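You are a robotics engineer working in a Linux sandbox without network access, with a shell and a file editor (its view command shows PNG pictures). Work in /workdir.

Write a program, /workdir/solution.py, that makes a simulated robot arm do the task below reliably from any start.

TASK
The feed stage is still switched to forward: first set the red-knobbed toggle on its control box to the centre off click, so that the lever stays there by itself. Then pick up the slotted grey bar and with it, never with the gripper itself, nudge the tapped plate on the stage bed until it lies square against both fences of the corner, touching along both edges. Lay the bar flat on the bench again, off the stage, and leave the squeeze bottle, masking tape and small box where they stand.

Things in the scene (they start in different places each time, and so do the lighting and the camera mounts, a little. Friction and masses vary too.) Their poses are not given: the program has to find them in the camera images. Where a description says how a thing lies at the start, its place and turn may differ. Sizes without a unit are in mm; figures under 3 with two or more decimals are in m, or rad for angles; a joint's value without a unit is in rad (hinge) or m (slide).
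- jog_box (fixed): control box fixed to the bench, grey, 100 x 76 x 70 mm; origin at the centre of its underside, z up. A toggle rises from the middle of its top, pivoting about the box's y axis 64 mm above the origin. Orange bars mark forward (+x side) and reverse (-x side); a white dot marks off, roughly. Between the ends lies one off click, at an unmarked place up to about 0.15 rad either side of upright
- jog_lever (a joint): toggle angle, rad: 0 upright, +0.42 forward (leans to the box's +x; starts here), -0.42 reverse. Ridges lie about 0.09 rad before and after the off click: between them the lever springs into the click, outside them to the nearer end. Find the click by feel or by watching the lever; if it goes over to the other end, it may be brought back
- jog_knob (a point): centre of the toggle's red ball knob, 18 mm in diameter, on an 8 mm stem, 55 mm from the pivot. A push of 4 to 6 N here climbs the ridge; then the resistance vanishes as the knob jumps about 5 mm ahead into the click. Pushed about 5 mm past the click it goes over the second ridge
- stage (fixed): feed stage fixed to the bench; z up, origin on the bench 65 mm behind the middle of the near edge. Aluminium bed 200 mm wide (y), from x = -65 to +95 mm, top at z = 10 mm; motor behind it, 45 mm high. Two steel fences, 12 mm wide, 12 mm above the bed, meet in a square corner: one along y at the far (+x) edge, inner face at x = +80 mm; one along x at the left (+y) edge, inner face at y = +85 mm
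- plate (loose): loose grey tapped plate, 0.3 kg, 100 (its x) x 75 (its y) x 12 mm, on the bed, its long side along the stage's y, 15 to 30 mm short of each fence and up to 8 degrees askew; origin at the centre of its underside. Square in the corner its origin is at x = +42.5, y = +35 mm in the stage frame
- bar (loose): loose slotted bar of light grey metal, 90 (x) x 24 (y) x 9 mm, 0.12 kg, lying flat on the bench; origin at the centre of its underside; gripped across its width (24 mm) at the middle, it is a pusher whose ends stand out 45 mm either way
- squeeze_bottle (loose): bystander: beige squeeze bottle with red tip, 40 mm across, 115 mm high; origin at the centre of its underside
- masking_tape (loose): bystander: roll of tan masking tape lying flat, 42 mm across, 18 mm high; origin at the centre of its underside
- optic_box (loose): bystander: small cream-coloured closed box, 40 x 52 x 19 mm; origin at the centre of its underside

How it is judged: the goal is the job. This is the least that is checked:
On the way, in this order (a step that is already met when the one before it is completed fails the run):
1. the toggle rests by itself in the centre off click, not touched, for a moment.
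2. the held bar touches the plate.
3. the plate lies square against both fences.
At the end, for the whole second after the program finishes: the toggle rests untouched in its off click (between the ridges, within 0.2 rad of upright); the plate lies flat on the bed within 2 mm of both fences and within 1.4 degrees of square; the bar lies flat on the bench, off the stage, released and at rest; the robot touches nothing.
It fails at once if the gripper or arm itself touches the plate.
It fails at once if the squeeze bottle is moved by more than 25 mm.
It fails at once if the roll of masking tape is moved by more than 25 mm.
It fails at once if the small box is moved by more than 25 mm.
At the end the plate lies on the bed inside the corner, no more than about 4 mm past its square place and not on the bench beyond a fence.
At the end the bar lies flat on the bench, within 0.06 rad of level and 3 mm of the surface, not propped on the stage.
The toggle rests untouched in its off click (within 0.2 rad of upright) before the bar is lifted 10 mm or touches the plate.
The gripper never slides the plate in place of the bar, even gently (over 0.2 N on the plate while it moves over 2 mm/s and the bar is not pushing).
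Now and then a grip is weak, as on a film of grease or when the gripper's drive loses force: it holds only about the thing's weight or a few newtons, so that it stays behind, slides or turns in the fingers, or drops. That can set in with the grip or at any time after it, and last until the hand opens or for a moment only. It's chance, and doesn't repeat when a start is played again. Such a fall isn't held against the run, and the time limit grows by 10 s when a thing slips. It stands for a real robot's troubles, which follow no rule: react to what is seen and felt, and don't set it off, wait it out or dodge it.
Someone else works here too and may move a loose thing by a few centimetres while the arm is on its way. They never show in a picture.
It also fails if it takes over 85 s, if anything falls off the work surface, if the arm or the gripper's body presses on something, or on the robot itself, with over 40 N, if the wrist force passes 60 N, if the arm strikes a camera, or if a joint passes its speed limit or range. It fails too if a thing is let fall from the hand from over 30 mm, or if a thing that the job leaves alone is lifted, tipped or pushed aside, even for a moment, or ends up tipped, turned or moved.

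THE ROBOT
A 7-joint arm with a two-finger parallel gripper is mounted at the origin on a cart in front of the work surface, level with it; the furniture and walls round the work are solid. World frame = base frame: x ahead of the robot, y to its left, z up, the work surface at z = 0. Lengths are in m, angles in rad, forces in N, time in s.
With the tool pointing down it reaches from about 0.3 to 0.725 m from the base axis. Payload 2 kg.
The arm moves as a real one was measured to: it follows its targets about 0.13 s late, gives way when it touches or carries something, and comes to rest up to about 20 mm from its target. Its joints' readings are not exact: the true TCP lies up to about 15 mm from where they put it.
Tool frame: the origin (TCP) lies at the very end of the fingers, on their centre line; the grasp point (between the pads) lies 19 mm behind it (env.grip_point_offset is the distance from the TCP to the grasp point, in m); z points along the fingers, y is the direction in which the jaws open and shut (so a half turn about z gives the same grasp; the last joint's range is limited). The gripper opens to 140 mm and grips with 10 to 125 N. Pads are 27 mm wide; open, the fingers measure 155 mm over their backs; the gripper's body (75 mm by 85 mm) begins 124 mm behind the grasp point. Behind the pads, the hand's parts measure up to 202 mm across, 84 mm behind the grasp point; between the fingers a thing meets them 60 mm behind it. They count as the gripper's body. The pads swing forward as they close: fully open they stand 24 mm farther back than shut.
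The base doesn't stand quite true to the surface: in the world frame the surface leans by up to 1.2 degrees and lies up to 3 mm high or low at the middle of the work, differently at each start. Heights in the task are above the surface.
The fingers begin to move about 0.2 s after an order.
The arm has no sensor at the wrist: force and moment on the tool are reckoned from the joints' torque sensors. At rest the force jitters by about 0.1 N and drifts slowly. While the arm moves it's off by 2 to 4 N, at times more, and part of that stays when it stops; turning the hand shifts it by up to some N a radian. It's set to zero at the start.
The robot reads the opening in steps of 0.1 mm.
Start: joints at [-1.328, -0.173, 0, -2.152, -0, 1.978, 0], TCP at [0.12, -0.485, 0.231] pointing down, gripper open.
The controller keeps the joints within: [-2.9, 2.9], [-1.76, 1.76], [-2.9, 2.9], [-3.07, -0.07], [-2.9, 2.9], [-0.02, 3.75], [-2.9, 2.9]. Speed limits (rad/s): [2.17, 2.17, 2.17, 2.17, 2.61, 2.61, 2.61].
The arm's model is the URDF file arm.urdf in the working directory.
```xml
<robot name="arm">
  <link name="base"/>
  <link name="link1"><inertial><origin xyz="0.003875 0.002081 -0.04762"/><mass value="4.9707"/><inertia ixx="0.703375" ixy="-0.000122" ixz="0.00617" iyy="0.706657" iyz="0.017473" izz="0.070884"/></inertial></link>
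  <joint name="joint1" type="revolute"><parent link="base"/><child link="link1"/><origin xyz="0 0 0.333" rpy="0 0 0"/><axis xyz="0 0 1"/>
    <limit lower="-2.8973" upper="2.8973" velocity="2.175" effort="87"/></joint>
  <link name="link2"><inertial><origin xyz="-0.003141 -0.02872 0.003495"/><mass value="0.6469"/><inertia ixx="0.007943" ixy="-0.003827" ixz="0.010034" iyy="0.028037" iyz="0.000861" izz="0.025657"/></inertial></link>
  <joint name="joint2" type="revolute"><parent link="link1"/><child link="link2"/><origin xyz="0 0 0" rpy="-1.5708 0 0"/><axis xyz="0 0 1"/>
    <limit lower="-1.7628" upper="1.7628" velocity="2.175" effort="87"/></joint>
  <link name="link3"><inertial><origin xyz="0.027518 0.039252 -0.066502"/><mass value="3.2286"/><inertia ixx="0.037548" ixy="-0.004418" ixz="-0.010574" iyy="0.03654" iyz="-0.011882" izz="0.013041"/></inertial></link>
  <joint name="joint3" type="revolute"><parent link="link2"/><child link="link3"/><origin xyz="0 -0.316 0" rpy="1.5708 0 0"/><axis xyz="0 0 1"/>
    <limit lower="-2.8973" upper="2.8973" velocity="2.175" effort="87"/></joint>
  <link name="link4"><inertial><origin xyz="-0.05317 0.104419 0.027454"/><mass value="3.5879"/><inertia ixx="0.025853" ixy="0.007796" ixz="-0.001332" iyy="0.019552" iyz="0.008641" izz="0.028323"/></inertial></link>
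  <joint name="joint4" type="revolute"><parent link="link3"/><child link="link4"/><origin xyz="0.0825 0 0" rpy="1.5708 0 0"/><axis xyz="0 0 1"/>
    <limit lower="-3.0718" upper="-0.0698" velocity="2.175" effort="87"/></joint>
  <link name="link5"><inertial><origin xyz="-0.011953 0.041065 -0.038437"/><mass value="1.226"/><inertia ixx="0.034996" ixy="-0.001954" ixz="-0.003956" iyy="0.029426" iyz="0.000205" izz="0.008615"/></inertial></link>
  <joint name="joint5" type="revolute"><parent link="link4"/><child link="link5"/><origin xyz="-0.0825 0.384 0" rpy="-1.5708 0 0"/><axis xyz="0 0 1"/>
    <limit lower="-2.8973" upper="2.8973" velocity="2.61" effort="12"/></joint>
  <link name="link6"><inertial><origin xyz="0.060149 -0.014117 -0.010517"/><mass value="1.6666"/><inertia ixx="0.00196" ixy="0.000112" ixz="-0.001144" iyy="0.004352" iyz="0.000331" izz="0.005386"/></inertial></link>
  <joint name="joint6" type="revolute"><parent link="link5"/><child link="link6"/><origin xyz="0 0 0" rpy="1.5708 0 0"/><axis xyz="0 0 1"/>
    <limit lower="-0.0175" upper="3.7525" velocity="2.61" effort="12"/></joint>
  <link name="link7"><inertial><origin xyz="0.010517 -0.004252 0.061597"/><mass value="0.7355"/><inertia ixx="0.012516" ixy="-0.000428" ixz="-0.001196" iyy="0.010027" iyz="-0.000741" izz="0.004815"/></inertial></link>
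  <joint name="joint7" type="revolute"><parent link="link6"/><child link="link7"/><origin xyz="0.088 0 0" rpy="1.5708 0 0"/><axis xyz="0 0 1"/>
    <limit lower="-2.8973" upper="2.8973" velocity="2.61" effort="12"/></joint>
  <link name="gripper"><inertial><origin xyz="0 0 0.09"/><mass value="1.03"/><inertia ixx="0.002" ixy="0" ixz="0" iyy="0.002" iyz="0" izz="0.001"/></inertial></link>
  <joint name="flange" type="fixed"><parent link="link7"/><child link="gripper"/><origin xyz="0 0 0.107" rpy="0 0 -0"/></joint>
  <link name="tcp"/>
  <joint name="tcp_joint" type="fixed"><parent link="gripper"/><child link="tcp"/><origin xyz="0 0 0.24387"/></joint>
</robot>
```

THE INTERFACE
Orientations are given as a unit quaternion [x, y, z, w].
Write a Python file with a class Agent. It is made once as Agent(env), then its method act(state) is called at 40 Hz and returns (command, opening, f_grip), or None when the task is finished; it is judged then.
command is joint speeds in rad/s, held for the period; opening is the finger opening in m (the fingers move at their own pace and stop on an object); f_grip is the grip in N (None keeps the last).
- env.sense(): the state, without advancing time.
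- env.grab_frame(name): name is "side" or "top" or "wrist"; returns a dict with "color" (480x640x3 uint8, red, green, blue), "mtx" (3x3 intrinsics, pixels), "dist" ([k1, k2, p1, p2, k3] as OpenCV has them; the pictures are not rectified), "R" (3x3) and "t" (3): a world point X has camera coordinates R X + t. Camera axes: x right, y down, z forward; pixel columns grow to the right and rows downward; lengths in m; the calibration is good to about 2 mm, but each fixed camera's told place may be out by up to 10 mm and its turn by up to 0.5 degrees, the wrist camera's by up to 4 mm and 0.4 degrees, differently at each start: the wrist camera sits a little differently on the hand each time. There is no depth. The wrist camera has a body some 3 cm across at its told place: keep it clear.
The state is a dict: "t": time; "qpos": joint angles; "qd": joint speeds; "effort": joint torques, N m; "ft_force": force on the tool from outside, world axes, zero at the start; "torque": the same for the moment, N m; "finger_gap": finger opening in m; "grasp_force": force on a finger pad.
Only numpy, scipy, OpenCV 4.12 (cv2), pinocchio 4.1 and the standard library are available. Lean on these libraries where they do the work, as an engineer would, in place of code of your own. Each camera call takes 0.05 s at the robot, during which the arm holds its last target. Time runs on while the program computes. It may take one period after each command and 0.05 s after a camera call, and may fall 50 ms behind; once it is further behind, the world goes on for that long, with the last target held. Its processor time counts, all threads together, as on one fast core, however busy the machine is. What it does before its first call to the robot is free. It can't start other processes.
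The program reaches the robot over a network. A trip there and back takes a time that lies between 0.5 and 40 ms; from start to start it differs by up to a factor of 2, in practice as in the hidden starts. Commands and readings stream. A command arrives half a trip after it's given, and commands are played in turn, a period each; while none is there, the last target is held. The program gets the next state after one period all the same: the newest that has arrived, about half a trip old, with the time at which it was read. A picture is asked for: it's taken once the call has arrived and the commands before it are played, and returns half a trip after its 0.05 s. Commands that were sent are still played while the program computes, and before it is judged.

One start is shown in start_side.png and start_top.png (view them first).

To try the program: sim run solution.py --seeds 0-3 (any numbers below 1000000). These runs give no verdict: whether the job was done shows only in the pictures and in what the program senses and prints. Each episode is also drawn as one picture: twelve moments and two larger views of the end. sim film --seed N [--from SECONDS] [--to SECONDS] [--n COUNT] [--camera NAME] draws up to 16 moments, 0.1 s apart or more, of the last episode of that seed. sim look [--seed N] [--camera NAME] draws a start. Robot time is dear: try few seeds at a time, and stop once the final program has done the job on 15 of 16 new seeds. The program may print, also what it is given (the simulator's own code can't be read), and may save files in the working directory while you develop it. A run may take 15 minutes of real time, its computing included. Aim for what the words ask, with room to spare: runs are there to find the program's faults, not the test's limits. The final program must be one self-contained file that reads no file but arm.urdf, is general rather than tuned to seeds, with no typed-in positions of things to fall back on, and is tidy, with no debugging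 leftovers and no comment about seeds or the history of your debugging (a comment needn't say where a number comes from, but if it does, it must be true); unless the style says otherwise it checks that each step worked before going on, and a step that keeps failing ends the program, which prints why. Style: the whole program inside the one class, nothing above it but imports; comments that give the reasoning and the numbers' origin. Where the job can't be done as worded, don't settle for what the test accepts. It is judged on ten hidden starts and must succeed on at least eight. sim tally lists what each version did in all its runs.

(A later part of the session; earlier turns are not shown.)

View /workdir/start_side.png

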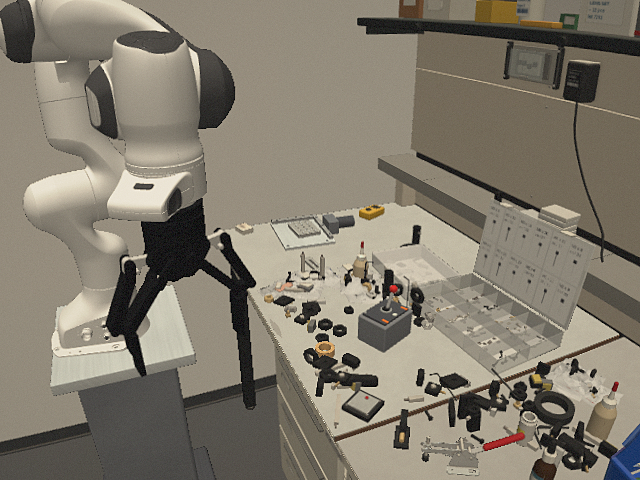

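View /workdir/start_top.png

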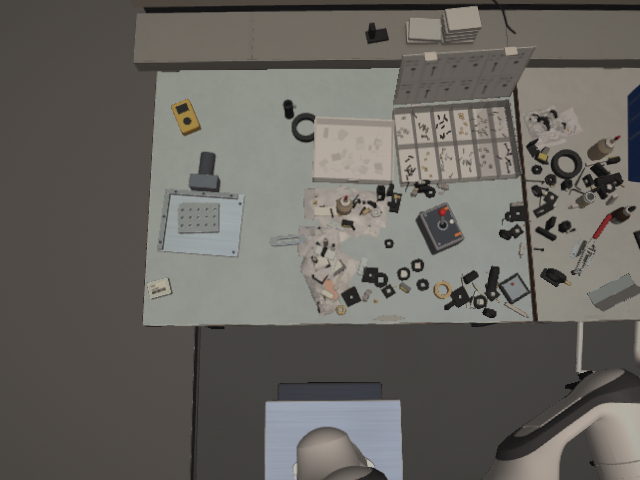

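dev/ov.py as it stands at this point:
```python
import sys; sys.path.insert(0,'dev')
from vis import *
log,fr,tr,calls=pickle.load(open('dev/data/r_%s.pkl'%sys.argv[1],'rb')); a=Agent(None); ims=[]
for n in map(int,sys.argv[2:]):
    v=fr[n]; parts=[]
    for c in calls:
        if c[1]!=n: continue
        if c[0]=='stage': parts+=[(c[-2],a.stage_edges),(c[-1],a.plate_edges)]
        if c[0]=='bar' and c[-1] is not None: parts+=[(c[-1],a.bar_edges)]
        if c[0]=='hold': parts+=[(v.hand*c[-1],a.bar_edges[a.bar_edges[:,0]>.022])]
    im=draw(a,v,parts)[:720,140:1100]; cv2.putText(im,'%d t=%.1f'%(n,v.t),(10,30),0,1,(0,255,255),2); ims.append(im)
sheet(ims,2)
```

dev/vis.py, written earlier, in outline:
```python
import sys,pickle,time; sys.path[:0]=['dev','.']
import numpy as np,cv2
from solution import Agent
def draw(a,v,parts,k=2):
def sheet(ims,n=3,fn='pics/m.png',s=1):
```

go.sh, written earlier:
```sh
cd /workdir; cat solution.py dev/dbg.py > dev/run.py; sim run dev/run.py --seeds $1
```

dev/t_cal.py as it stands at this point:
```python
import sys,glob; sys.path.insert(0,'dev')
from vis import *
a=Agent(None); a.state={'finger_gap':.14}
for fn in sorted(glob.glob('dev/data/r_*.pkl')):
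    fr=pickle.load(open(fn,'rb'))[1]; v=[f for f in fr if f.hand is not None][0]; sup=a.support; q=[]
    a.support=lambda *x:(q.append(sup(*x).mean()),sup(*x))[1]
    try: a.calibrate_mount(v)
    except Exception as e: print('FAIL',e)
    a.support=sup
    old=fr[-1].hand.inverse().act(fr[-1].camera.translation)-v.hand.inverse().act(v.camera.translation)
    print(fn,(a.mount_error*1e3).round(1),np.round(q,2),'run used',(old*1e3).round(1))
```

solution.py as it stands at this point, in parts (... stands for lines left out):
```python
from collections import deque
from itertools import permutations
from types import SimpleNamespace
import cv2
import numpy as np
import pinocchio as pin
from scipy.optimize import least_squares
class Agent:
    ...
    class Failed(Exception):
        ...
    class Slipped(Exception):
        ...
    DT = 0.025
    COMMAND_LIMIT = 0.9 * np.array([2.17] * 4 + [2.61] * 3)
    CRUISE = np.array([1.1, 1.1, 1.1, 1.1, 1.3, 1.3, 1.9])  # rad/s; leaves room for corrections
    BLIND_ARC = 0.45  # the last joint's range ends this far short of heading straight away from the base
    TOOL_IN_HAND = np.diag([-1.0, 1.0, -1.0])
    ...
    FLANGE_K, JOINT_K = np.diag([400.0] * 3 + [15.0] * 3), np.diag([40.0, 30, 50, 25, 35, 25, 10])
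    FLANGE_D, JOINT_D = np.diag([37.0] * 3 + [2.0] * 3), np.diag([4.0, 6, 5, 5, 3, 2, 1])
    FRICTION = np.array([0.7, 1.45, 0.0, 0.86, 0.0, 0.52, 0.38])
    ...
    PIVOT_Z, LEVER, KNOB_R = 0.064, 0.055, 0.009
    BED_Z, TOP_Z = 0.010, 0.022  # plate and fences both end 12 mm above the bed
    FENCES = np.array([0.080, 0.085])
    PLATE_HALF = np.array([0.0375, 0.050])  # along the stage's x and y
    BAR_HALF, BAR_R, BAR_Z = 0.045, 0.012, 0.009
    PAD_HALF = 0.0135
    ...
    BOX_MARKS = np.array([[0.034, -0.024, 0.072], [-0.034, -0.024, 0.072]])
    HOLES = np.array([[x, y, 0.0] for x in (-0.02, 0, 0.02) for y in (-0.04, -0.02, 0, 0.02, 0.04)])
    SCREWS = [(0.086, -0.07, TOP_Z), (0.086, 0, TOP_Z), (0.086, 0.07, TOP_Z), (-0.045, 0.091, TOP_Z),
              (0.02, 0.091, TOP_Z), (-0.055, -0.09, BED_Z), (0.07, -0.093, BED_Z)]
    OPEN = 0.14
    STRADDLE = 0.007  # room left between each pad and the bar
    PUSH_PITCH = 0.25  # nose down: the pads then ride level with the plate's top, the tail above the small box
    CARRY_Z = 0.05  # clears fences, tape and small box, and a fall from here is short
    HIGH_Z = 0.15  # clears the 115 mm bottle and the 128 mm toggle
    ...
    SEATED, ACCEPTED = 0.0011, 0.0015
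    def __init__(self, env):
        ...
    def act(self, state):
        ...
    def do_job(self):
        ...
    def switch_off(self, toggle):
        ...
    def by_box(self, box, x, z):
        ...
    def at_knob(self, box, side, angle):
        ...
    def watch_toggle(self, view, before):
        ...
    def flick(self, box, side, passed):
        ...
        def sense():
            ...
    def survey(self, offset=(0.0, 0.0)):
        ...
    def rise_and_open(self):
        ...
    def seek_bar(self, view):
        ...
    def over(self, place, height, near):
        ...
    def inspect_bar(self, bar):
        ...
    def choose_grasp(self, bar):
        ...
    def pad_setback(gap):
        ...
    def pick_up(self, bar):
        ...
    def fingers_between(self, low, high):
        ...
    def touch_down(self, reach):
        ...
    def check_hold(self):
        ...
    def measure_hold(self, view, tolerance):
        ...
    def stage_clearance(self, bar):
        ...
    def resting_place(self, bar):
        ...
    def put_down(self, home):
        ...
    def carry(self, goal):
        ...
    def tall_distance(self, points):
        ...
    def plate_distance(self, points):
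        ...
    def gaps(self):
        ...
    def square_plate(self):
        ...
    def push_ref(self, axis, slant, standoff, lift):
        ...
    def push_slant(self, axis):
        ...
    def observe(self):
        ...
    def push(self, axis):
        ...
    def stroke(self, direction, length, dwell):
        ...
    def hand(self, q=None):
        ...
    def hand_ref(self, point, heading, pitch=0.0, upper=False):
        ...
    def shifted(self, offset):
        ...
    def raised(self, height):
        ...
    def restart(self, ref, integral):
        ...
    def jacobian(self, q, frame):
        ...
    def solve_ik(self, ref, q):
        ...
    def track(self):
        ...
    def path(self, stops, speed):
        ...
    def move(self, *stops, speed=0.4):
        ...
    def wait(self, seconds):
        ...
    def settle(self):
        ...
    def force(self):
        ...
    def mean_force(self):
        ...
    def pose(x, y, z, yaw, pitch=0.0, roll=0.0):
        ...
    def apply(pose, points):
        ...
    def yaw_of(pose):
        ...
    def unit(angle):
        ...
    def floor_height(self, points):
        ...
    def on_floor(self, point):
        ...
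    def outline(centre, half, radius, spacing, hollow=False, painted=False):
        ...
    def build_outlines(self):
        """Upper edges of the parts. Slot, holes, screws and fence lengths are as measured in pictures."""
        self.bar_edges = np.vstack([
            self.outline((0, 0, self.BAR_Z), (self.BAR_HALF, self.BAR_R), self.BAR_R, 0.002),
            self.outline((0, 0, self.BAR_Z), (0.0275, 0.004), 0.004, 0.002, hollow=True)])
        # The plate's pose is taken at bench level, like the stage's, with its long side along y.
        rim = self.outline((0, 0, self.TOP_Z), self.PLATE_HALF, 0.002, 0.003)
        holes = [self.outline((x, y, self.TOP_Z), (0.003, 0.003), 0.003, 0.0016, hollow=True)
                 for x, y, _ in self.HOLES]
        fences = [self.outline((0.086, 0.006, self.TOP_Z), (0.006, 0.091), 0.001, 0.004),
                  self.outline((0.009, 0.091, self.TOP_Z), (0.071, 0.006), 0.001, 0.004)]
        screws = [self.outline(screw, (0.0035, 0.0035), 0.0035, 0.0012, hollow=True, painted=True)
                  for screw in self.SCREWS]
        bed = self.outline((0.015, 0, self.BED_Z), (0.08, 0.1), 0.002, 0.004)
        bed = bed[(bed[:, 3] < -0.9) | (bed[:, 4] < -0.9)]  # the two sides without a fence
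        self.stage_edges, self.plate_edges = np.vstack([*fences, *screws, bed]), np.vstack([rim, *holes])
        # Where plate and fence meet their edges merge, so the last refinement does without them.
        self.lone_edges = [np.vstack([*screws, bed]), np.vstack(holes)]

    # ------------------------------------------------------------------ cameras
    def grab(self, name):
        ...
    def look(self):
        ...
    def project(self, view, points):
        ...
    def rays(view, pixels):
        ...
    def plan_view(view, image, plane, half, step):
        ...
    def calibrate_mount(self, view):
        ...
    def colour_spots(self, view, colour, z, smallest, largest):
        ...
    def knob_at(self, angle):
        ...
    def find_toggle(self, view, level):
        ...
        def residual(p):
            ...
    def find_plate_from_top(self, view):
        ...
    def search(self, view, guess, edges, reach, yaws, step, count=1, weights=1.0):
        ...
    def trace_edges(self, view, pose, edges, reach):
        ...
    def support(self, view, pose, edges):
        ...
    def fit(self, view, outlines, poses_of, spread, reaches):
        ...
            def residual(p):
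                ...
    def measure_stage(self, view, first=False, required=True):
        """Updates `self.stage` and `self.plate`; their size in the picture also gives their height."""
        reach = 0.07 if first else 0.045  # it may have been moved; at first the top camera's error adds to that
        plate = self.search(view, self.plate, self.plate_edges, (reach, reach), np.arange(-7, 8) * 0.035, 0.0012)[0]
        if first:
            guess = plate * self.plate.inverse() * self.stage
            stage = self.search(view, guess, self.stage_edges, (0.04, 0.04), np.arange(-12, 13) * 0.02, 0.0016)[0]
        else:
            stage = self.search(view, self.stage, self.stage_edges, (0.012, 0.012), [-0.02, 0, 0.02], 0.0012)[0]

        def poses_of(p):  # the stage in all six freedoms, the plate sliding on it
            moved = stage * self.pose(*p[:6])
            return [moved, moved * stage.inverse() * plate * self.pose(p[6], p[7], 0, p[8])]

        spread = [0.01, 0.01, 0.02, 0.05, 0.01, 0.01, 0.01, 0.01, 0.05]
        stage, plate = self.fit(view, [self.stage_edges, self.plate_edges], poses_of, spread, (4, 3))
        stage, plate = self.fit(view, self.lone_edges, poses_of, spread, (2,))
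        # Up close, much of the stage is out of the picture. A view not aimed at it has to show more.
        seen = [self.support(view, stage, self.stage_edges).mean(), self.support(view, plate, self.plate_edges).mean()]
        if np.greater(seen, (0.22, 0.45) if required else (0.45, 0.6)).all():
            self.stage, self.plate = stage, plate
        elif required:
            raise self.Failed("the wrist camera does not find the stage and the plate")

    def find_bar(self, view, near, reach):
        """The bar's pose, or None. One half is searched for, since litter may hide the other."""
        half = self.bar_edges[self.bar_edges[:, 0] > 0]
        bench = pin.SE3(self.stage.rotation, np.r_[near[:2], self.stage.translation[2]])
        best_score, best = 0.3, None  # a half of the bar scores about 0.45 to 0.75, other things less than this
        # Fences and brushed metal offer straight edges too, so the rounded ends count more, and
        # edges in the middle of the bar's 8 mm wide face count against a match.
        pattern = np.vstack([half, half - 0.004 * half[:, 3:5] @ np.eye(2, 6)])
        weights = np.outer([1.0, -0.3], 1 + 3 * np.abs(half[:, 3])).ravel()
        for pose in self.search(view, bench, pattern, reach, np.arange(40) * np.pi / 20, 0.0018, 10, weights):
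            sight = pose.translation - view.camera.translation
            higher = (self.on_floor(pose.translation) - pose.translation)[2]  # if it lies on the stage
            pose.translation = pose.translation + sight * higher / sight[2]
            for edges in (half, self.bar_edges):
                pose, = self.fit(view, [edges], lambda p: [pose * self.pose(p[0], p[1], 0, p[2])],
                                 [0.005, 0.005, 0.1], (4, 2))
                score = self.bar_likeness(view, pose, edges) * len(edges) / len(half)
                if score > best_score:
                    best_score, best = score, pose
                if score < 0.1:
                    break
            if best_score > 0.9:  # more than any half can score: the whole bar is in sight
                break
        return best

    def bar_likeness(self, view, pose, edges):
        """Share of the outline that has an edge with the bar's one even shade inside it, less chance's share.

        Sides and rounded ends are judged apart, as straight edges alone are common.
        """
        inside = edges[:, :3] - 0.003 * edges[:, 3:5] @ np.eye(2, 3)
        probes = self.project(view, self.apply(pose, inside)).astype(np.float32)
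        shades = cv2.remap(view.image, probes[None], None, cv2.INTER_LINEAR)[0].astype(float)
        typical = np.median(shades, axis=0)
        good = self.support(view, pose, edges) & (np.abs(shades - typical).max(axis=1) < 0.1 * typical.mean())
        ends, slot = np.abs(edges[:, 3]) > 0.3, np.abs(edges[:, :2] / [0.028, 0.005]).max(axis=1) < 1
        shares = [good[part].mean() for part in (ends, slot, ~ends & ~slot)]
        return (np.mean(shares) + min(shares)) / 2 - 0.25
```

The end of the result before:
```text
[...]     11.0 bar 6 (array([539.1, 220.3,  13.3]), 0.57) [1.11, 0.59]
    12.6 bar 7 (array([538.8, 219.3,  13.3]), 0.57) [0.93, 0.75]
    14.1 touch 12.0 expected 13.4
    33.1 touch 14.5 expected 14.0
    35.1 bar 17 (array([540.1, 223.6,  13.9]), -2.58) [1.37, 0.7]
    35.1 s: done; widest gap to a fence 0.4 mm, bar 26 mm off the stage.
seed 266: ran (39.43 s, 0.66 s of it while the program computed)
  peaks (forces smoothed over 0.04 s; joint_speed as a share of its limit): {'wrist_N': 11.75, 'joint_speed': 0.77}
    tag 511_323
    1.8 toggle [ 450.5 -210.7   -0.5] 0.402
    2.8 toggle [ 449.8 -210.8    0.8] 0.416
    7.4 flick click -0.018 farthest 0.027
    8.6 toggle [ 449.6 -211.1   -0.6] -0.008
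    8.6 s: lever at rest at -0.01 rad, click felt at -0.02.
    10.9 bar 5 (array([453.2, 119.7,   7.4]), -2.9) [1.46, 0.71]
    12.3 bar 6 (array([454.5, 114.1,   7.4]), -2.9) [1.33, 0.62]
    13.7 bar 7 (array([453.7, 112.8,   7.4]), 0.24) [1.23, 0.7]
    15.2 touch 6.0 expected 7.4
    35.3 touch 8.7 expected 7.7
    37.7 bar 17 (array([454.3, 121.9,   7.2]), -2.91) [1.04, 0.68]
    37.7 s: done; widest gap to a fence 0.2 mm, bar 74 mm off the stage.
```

```bash
cd /workdir; sed -i 's/# a half of the bar scores about 0.45 to 0.75, other things less than this/# a half of the bar scores about 0.45 to 0.75, well above litter/' solution.py; sim run solution.py --seeds 1000-1007 | cut -c1-200
```

```text
seed 1000: ran (42.48 s, 0.77 s of it while the program computed)
  peaks (forces smoothed over 0.04 s; joint_speed as a share of its limit): {'wrist_N': 11.57, 'joint_speed': 0.79}; upsets: ['bar was moved 30 mm at 8.7 s']
  printed:
    7.3 s: lever at rest at 0.11 rad, click felt at 0.10.
    40.9 s: done; widest gap to a fence 0.2 mm, bar 133 mm off the stage.
seed 1001: ran (38.86 s, 0.59 s of it while the program computed)
  peaks (forces smoothed over 0.04 s; joint_speed as a share of its limit): {'wrist_N': 11.49, 'joint_speed': 0.76}; upsets: ['bar was moved 31 mm at 11.9 s']
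  printed:
    8.4 s: lever at rest at -0.08 rad, click felt at -0.08.
    37.3 s: done; widest gap to a fence 0.3 mm, bar 80 mm off the stage.
seed 1002: ran (45.14 s, 0.72 s of it while the program computed)
  peaks (forces smoothed over 0.04 s; joint_speed as a share of its limit): {'wrist_N': 11.22, 'joint_speed': 0.76}
  printed:
    7.1 s: lever at rest at 0.11 rad, click felt at 0.10.
    15.9 s: the grip on the bar has given way.
    43.5 s: done; widest gap to a fence 0.3 mm, bar 44 mm off the stage.
seed 1003: ran (36.4 s, 0.67 s of it while the program computed)
  peaks (forces smoothed over 0.04 s; joint_speed as a share of its limit): {'wrist_N': 9.45, 'joint_speed': 0.76}; upsets: ['bar was moved 34 mm at 8.4 s']
  printed:
    7.3 s: lever at rest at 0.09 rad, click felt at 0.08.
    34.9 s: done; widest gap to a fence 0.3 mm, bar 44 mm off the stage.
seed 1004: ran (22.19 s, 0.46 s of it while the program computed)
  peaks (forces smoothed over 0.04 s; joint_speed as a share of its limit): {'wrist_N': 12.51, 'joint_speed': 0.78}; upsets: ['bar was moved 32 mm at 10.3 s']
  printed:
    9.0 s: lever at rest at -0.03 rad, click felt at -0.03.
    Stopped at 20.8 s: the wrist camera does not find the stage and the plate.
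seed 1005: ran (36.58 s, 0.62 s of it while the program computed)
  peaks (forces smoothed over 0.04 s; joint_speed as a share of its limit): {'wrist_N': 10.01, 'joint_speed': 0.8}
  printed:
    8.0 s: lever at rest at -0.00 rad, click felt at -0.01.
    35.0 s: done; widest gap to a fence 0.3 mm, bar 72 mm off the stage.
seed 1006: ran (45.42 s, 2.53 s of it while the program computed)
  peaks (forces smoothed over 0.04 s; joint_speed as a share of its limit): {'wrist_N': 8.76, 'joint_speed': 0.76}; upsets: ['bar was moved 27 mm at 9.6 s']
  printed:
    8.2 s: lever at rest at -0.04 rad, click felt at -0.04.
    16.4 s: the bar is not between the fingers.
    22.3 s: the bar is not between the fingers.
    27.8 s: the bar is not between the fingers.
    33.3 s: the bar is not between the fingers.
    38.6 s: the bar is not between the fingers.
    44.1 s: the bar is not between the fingers.
    Stopped at 44.1 s: the bar could not be held long enough to finish.
seed 1007: ran (39.24 s, 1.11 s of it while the program computed)
  peaks (forces smoothed over 0.04 s; joint_speed as a share of its limit): {'wrist_N': 8.42, 'joint_speed': 0.76}; upsets: ['bar was moved 19 mm at 12.0 s']
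  printed:
    8.6 s: lever at rest at -0.02 rad, click felt at -0.01.
    37.6 s: done; widest gap to a fence 0.5 mm, bar 52 mm off the stage.
seed 1000 drawn, picture: /workdir/pics/film_42_1000.png
seed 1001 drawn, picture: /workdir/pics/film_42_1001.png
seed 1002 drawn, picture: /workdir/pics/film_42_1002.png
seed 1003 drawn, picture: /workdir/pics/film_42_1003.png
seed 1004 drawn, picture: /workdir/pics/film_42_1004.png
seed 1005 drawn, picture: /workdir/pics/film_42_1005.png
seed 1006 drawn, picture: /workdir/pics/film_42_1006.png
seed 1007 drawn, picture: /workdir/pics/film_42_1007.png
8 run
```

```bash
cd /workdir; for s in 1004 1006; do bash dev/go.sh $s; done > dev/o5.txt; grep -vE "mount|drawn|printed| run$|toggle" dev/o5.txt | cut -c1-190
```

View /workdir/pics/film_42_1004.png

View /workdir/pics/film_42_1006.png

```text
seed 1004: ran (22.62 s, 0.58 s of it while the program computed)
  peaks (forces smoothed over 0.04 s; joint_speed as a share of its limit): {'wrist_N': 12.41, 'joint_speed': 0.78}; upsets: ['bar was moved 32 mm at 9.3 s']
    tag 609_237
    6.8 flick click -0.038 farthest 0.005
    8.0 s: lever at rest at -0.02 rad, click felt at -0.04.
    10.1 stage 5 [597.3 241.    7.9] gaps [20.  21.6 17.2 18.4] q [97.4 89.2]
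    10.1 bar 5 None [0.27, 0.13, -0.04, -0.09]
    11.5 bar 6 (array([445.7, 158.8,   8.1]), 1.68) [1.09, 0.57, 0.01, -0.2]
    13.3 bar 7 (array([441.1, 154.8,   7.9]), 1.67) [1.09, 0.73]
    14.8 bar 8 (array([441.5, 152.8,   7.9]), 1.68) [1.12, 0.73]
    16.3 touch 4.6 expected 7.9
    18.5    hold 9 [-0.   0.  -1.1] sup 0.94 gap 20.1 F 57
    20.4    hold 10 [-0.2  0.  -1.1] sup 0.97 gap 20.1 F 57
    20.4 stage 10 [583.9 239.2   8. ] gaps [11.4 12.9 17.1 18.2] q [30.9 92.6]
    21.2    hold 11 [-0.2  0.  -1.1] sup 0.97 gap 20.1 F 57
    21.2 stage 11 [583.9 239.2   8. ] gaps [11.4 12.9 17.1 18.2] q [17.8 93.9]
    Stopped at 21.2 s: the wrist camera does not find the stage and the plate.
seed 1006: ran (19.14 s, 0.73 s of it while the program computed)
  peaks (forces smoothed over 0.04 s; joint_speed as a share of its limit): {'wrist_N': 7.41, 'joint_speed': 0.76}; upsets: ['bar was moved 27 mm at 9.6 s']
    tag 627_327
    7.0 flick click -0.038 farthest 0.004
    8.2 s: lever at rest at -0.04 rad, click felt at -0.04.
    10.7 stage 5 [605.2 319.6  10.5] gaps [19.9 16.1 26.9 23.9] q [96.9 89.5]
    10.7 bar 5 (array([554.9, 364.3,  20.5]), 1.46) [0.42, 0.31, 0.31, 0.11]
    12.3 stage 6 [603.9 319.7  10.1] gaps [20.2 16.3 26.7 23.7] q [94.6 89.9]
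    12.3 bar 6 (array([555.2, 364.3,  20.2]), 1.46) [0.41, 0.39, 0.37, 0.34]
    13.9 stage 7 [603.2 318.9  11.5] gaps [20.1 16.2 26.6 23.7] q [77.6 86.1]
    13.9 bar 7 None [0.2, 0.19, 0.09, 0.02]
    15.3 touch 23.2 expected 21.5
    16.2 s: the bar is not between the fingers.
    17.6 stage 8 [603.7 319.7  10.5] gaps [20.1 16.3 26.5 23.7] q [93.  90.5]
    17.6 bar 8 (array([572.5, 361.8,  20.6]), 1.47) [0.42, 0.38, 0.38, 0.36]
    Stopped at 17.6 s: there is no room for the fingers beside the bar.
```

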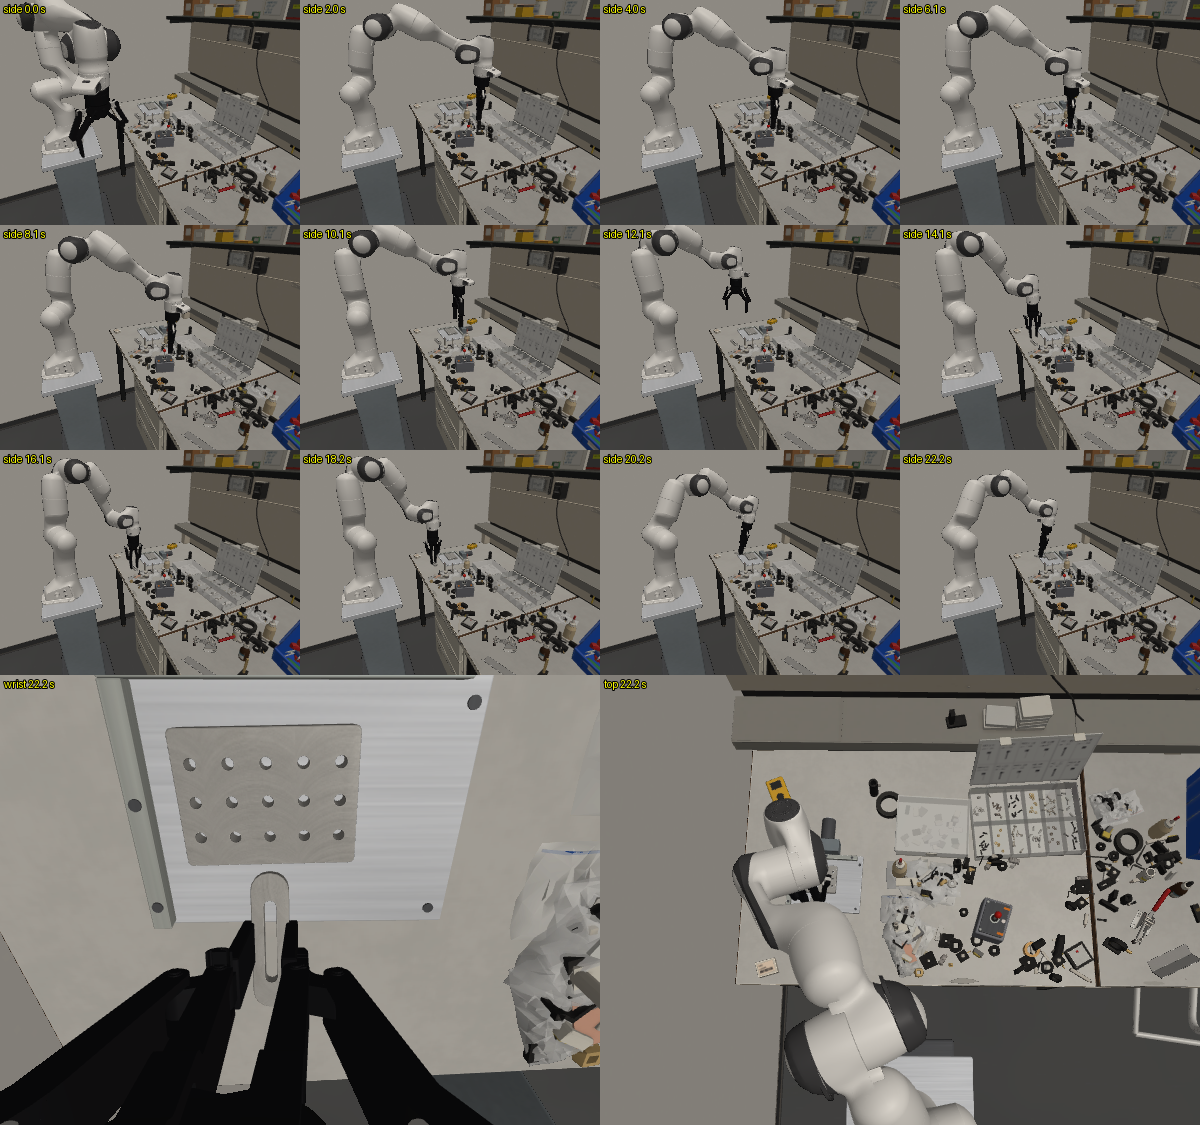

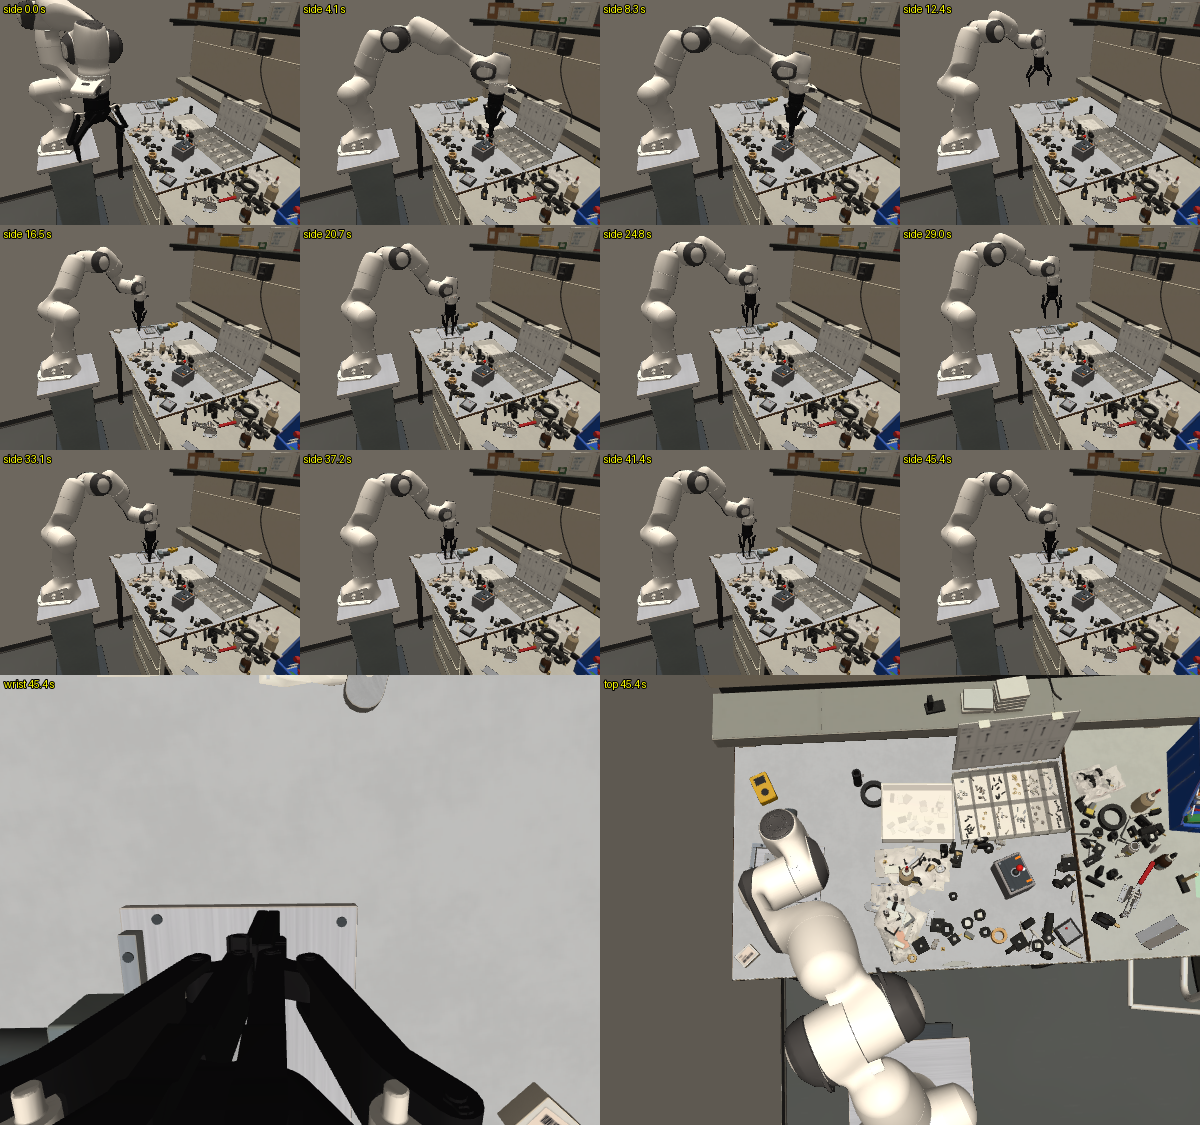

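```bash
cd /workdir; python dev/ov.py 609_237 5 10; cp pics/m.png pics/m2.png; python - <<'E'
import sys; sys.path.insert(0,'dev')
from vis import *
a=Agent(None); log,fr,tr,calls=pickle.load(open('dev/data/r_627_327.pkl','rb')); ims=[]
for c in calls:
    if c[0]=='bar' and c[1] in (5,6): ims.append(draw(a,fr[c[1]],[(c[-1],a.bar_edges)])[:760,:1000])
sheet(ims,2)
E
```

View /workdir/pics/m2.png

View /workdir/pics/m.png

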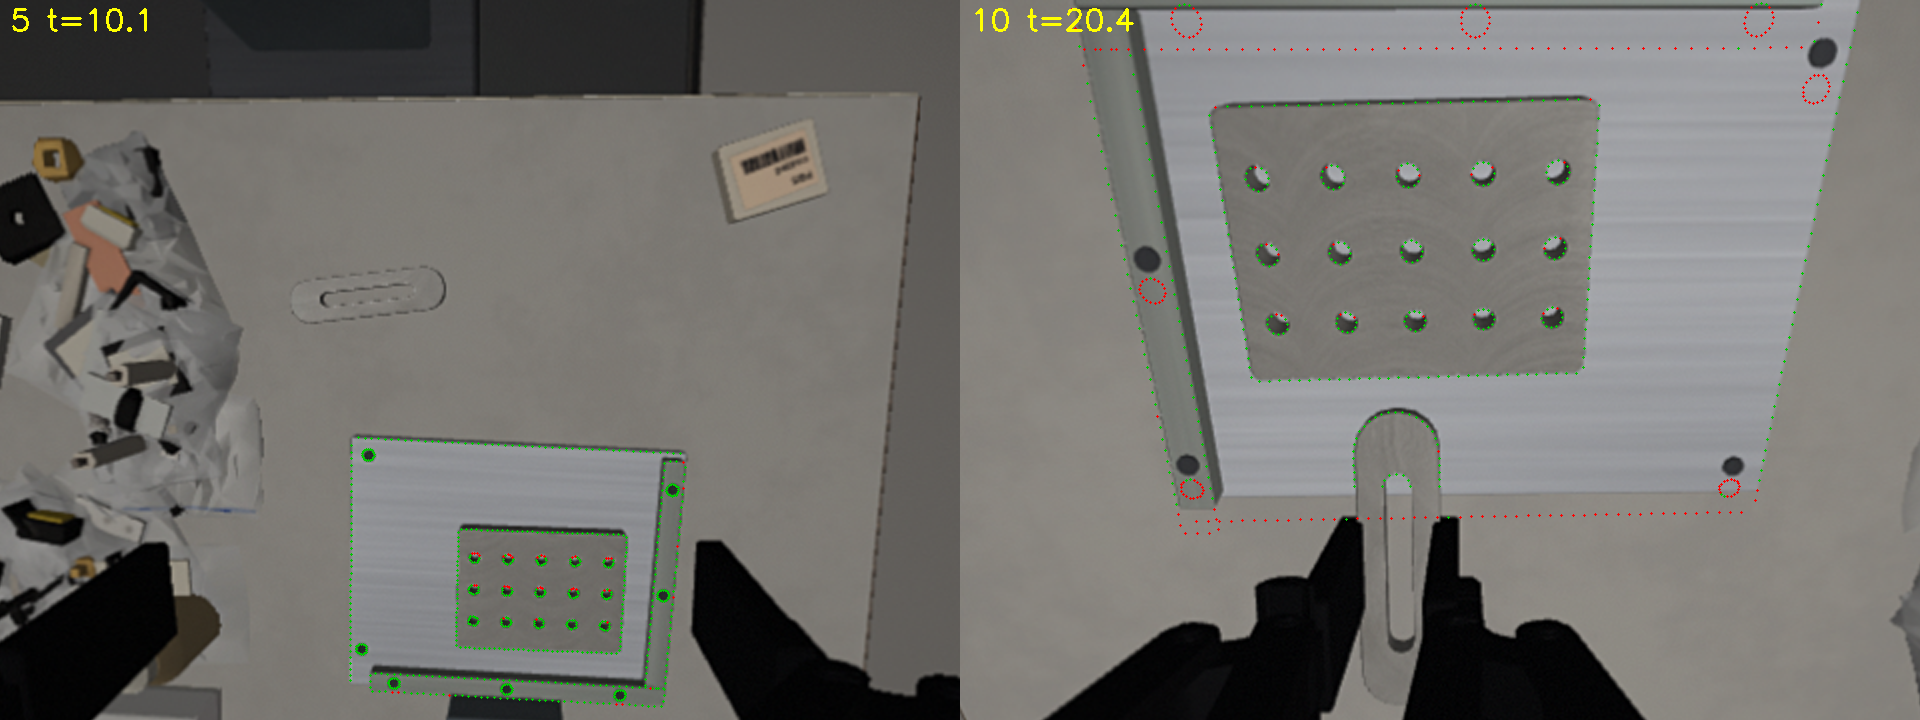

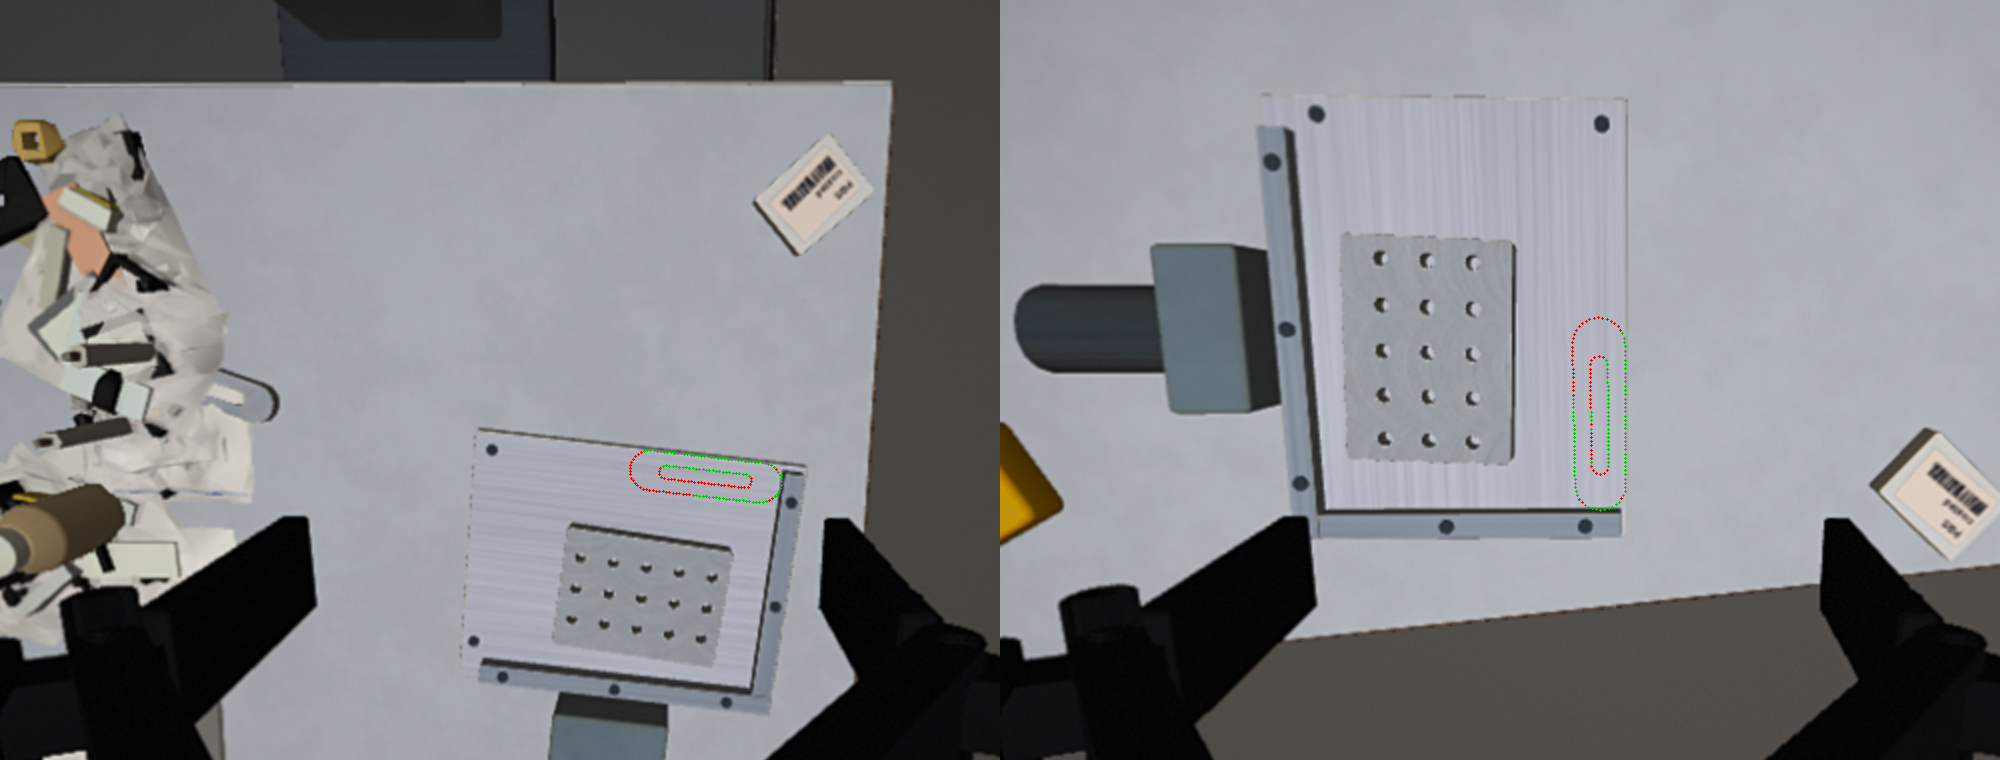

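```bash
cd /workdir; cp solution.py dev/v2.py; python - <<'E'
s=open('solution.py').read()
def R(a,b):
    global s
    assert s.count(a)==1,a
    s=s.replace(a,b)
R('''        if first:
            guess = plate * self.plate.inverse() * self.stage
            stage = self.search(view, guess, self.stage_edges, (0.04, 0.04), np.arange(-12, 13) * 0.02, 0.0016)[0]
        else:
            stage = self.search(view, self.stage, self.stage_edges, (0.012, 0.012), [-0.02, 0, 0.02], 0.0012)[0]
''','''        stage = self.stage
        if first:
            guess = plate * self.plate.inverse() * stage
            stage = self.search(view, guess, self.stage_edges, (0.04, 0.04), np.arange(-12, 13) * 0.02, 0.0016)[0]
        # The bed's brush marks can pass for a fence, but not for the screws.
        stage = self.search(view, stage, self.screw_edges, (0.01, 0.01), [-0.015, 0, 0.015], 0.0008)[0]
''')
R('''        # Up close, much of the stage is out of the picture. A view not aimed at it has to show more.
        seen = [self.support(view, stage, self.stage_edges).mean(), self.support(view, plate, self.plate_edges).mean()]
        if np.greater(seen, (0.22, 0.45) if required else (0.45, 0.6)).all():
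''','''        # Up close, few of the seven screws are in the picture. A view not aimed at the stage has to show more.
        seen = [self.support(view, stage, self.screw_edges).mean(), self.support(view, plate, self.plate_edges).mean()]
        if np.greater(seen, (0.11, 0.45) if required else (0.35, 0.6)).all():
''')
R('''        self.lone_edges = [np.vstack([*screws, bed]), np.vstack(holes)]
''','''        self.lone_edges = [np.vstack([*screws, bed]), np.vstack(holes)]
        self.screw_edges = np.vstack(screws)
''')
i=s.index('    def find_bar(')
s=s[:i]+'''    def find_bar(self, view, near, reach):
        """The bar's pose, or None. One end is searched for, since litter may hide the rest."""
        tip, half = (self.bar_edges[self.bar_edges[:, 0] > x] for x in (0.014, 0.0))
        bench = pin.SE3(self.stage.rotation, np.r_[near[:2], self.stage.translation[2]])
        # Fences and brushed metal offer straight edges too, so the rounded ends count more, and
        # edges in the middle of the bar's 8 mm wide face count against a match.
        pattern = np.vstack([half, half - 0.004 * half[:, 3:5] @ np.eye(2, 6)])
        weights = np.outer([1.0, -0.3], 1 + 3 * np.abs(half[:, 3])).ravel()
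        best_score, best = 0.0, None
        for pose in self.search(view, bench, pattern, reach, np.arange(40) * np.pi / 20, 0.0018, 10, weights):
            sight = pose.translation - view.camera.translation
            higher = (self.on_floor(pose.translation) - pose.translation)[2]  # if it lies on the stage
            pose.translation = pose.translation + sight * higher / sight[2]
            least = 0.45 if self.stage_clearance(pose) < 0 else 0.3  # the stage has more lines to be misled by
            for edges in (tip, half, self.bar_edges):
                pose, = self.fit(view, [edges], lambda p: [pose * self.pose(p[0], p[1], 0, p[2])],
                                 [0.005, 0.005, 0.1], (4, 2))
                score = self.bar_likeness(view, pose, edges) * np.sqrt(len(edges) / len(half))
                if score > max(best_score, least):
                    best_score, best = score, pose
                if score < 0.05:
                    break
            if best_score > 0.8:  # more than any half can score: the whole bar is in sight
                break
        return best

    def bar_likeness(self, view, pose, edges):
        """Share of the outline that looks like the bar's, less the quarter that chance would give.

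        A point needs an edge, the bar's one even shade inside it and, where the flank faces the
        camera, that dark flank outside. Sides, slot and rounded ends are judged apart, as straight
        edges alone are common.
        """
        def shades(points):
            probes = self.project(view, self.apply(pose, points)).astype(np.float32)
            return cv2.remap(view.image, probes[None], None, cv2.INTER_LINEAR)[0].astype(float)

        points, normals = edges[:, :3], edges[:, 3:5] @ np.eye(2, 3)
        face, flank = shades(points - 0.003 * normals), shades(points * [1, 1, 0.5])
        typical = np.median(face, axis=0)
        sight = self.apply(pose.inverse(), view.camera.translation) - points
        facing = (normals * sight).sum(axis=1) > 0.12 * sight[:, 2]  # the flank shows over 1 mm wide
        good = (self.support(view, pose, edges) & (np.abs(face - typical).max(axis=1) < 0.1 * typical.mean())
                & (~facing | (flank.mean(axis=1) < 0.85 * typical.mean())))
        ends, slot = np.abs(edges[:, 3]) > 0.5, np.abs(edges[:, :2] / [0.028, 0.005]).max(axis=1) < 1
        shares = [good[part].mean() for part in (ends, slot, np.abs(edges[:, 1]) > 0.011)]
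        return (np.mean(shares) + min(shares)) / 2 - 0.25
'''
open('solution.py','w').write(s)
E
cat > dev/t_all.py <<'E'
import sys,glob,importlib; sys.path[:0]=['dev','.']
from vis import *
from multiprocessing import Pool
import pinocchio as pin
A=importlib.import_module(sys.argv[1]).Agent
def one(fn):
    a=A(None); log,fr,tr,calls=pickle.load(open(fn,'rb')); tag=fn[11:-4]; out=[]; st=[]
    lk=a.bar_likeness; nh=(a.bar_edges[:,0]>0).sum(); rec=[]
    def wrap(v,p,e):
        r=lk(v,p,e); rec.append((r*(len(e)/nh)**(.5 if sys.argv[1]=='solution' else 1),p.copy())); return r
    a.bar_likeness=wrap
    cs=[c for c in calls if c[0]=='bar']
    for k,c in enumerate(cs):
        a.stage,a.plate=c[2],c[3]; t=next((d[-1] for d in cs[k:] if d[-1] is not None),None)
        if tag=='627_327': t=a.pose(.515,.062,0,1.3)
        rec.clear(); b=a.find_bar(fr[c[1]],c[4],c[5]); near=lambda p:np.linalg.norm((p.translation-t.translation)[:2])<(.03 if tag=='627_327' else .015)
        true=max([r for r,p in rec if near(p)],default=-1); ok=b is not None and near(b)
        # false scores: whole survey area, early exit disabled, real bar's neighbourhood left out
        a.bar_likeness=lambda v,p,e:min(wrap(v,p,e),.2); rec.clear(); a.find_bar(fr[c[1]],fr[c[1]].camera.translation+[.04,0,0],(.2,.3)); a.bar_likeness=wrap
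        far=[(r,a.stage_clearance(p)<0) for r,p in rec if np.linalg.norm((p.translation-t.translation)[:2])>.05]
        out.append((tag,c[1],ok,b is None,true,max([r for r,s in far if not s],default=-1),max([r for r,s in far if s],default=-1)))
    if sys.argv[1]=='solution':
      for c in calls:
        if c[0]!='stage' or len(c)<8: continue
        a.stage,a.plate=c[2],c[3]
        if tag=='609_237' and c[1]==11: a.stage,a.plate=keep
        try: a.measure_stage(fr[c[1]],*c[4],**c[5]); err=''
        except Exception as e: err='FAIL'
        keep=a.stage,a.plate
        st.append((tag,c[1],err,c[5].get('required',True),1e3*np.linalg.norm(a.stage.translation-c[-2].translation),a.support(fr[c[1]],a.stage,a.screw_edges).mean(),(a.gaps().ravel()*1e3).round(1)))
    return out,st
if __name__=='__main__':
    R=Pool(4).map(one,sorted(glob.glob('dev/data/r_*.pkl'))); B=sum([r[0] for r in R],[]); S=sum([r[1] for r in R],[])
    f=lambda rows,k:[(r[0],r[1],round(float(r[k]),2)) for r in rows]
    print(len(B),'bar views; not ok:',[(r[0],r[1],'none' if r[3] else 'WRONG',round(float(r[4]),2)) for r in B if not r[2]])
    print('lowest true',f(sorted([r for r in B if r[2]],key=lambda r:r[4])[:6],4))
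    print('false bench',f(sorted(B,key=lambda r:-r[5])[:5],5)); print('false stage',f(sorted(B,key=lambda r:-r[6])[:5],6))
    if S:
        print(len(S),'stage views; changed/failed:',[r for r in S if r[2] or r[4]>1.5]); print('fewest screws',f(sorted([r for r in S if r[3]],key=lambda r:r[5])[:6],5))
E
export OMP_NUM_THREADS=1 OPENBLAS_NUM_THREADS=1; python dev/t_all.py v2; python dev/t_all.py solution
```

```text
116 bar views; not ok: [('609_237', 5, 'none', -1.0), ('627_327', 5, 'WRONG', 0.31), ('627_327', 6, 'WRONG', -1.0), ('627_327', 7, 'none', -1.0), ('627_327', 8, 'WRONG', -1.0)]
lowest true [('605_229', 7, 0.62), ('585_241', 12, 0.62), ('653_267', 6, 0.66), ('605_229', 5, 0.67), ('653_267', 5, 0.68), ('653_267', 17, 0.68)]
false bench [('667_225', 18, 0.3), ('651_237', 5, 0.28), ('647_297', 6, 0.24), ('643_233', 17, 0.24), ('667_225', 15, 0.24)]
false stage [('637_265', 11, 0.62), ('637_265', 6, 0.53), ('511_323', 17, 0.52), ('637_265', 24, 0.49), ('689_213', 5, 0.48)]
116 bar views; not ok: [('609_237', 5, 'none', -1.0), ('627_327', 6, 'none', -1.0), ('627_327', 7, 'none', -1.0), ('627_327', 8, 'none', -1.0)]
lowest true [('627_327', 5, 0.41), ('585_241', 12, 0.5), ('643_233', 17, 0.52), ('585_241', 5, 0.57), ('667_225', 6, 0.59), ('585_241', 24, 0.6)]
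false bench [('643_233', 17, 0.23), ('653_303', 18, 0.2), ('647_297', 6, 0.2), ('651_237', 5, 0.18), ('605_229', 15, 0.17)]
false stage [('627_327', 8, 0.37), ('511_323', 17, 0.35), ('585_241', 6, 0.32), ('627_327', 6, 0.31), ('627_327', 5, 0.3)]
226 stage views; changed/failed: [('523_335', 15, '', True, np.float64(1.7449230229451265), np.float64(1.0), array([0.3, 0.2, 0.1, 0.1])), ('609_237', 10, '', True, np.float64(8.90040229884994), np.float64(0.5714285714285714), array([20.3, 21.8, 17.2, 18.4])), ('609_237', 11, '', True, np.float64(8.813401193506296), np.float64(0.5714285714285714), array([20.2, 21.8, 16.9, 18.1])), ('639_241', 6, '', False, np.float64(4.161051304687528), np.float64(0.1349206349206349), array([32.9, 22.7, 20.5, 12.8])), ('647_297', 15, '', True, np.float64(1.5065959441184307), np.float64(1.0), array([-0.1, -0. ,  0.2,  0.2]))]
fewest screws [('513_109', 14, 0.31), ('565_131', 15, 0.32), ('565_131', 16, 0.32), ('513_109', 11, 0.33), ('547_151', 9, 0.36), ('547_151', 10, 0.38)]
```

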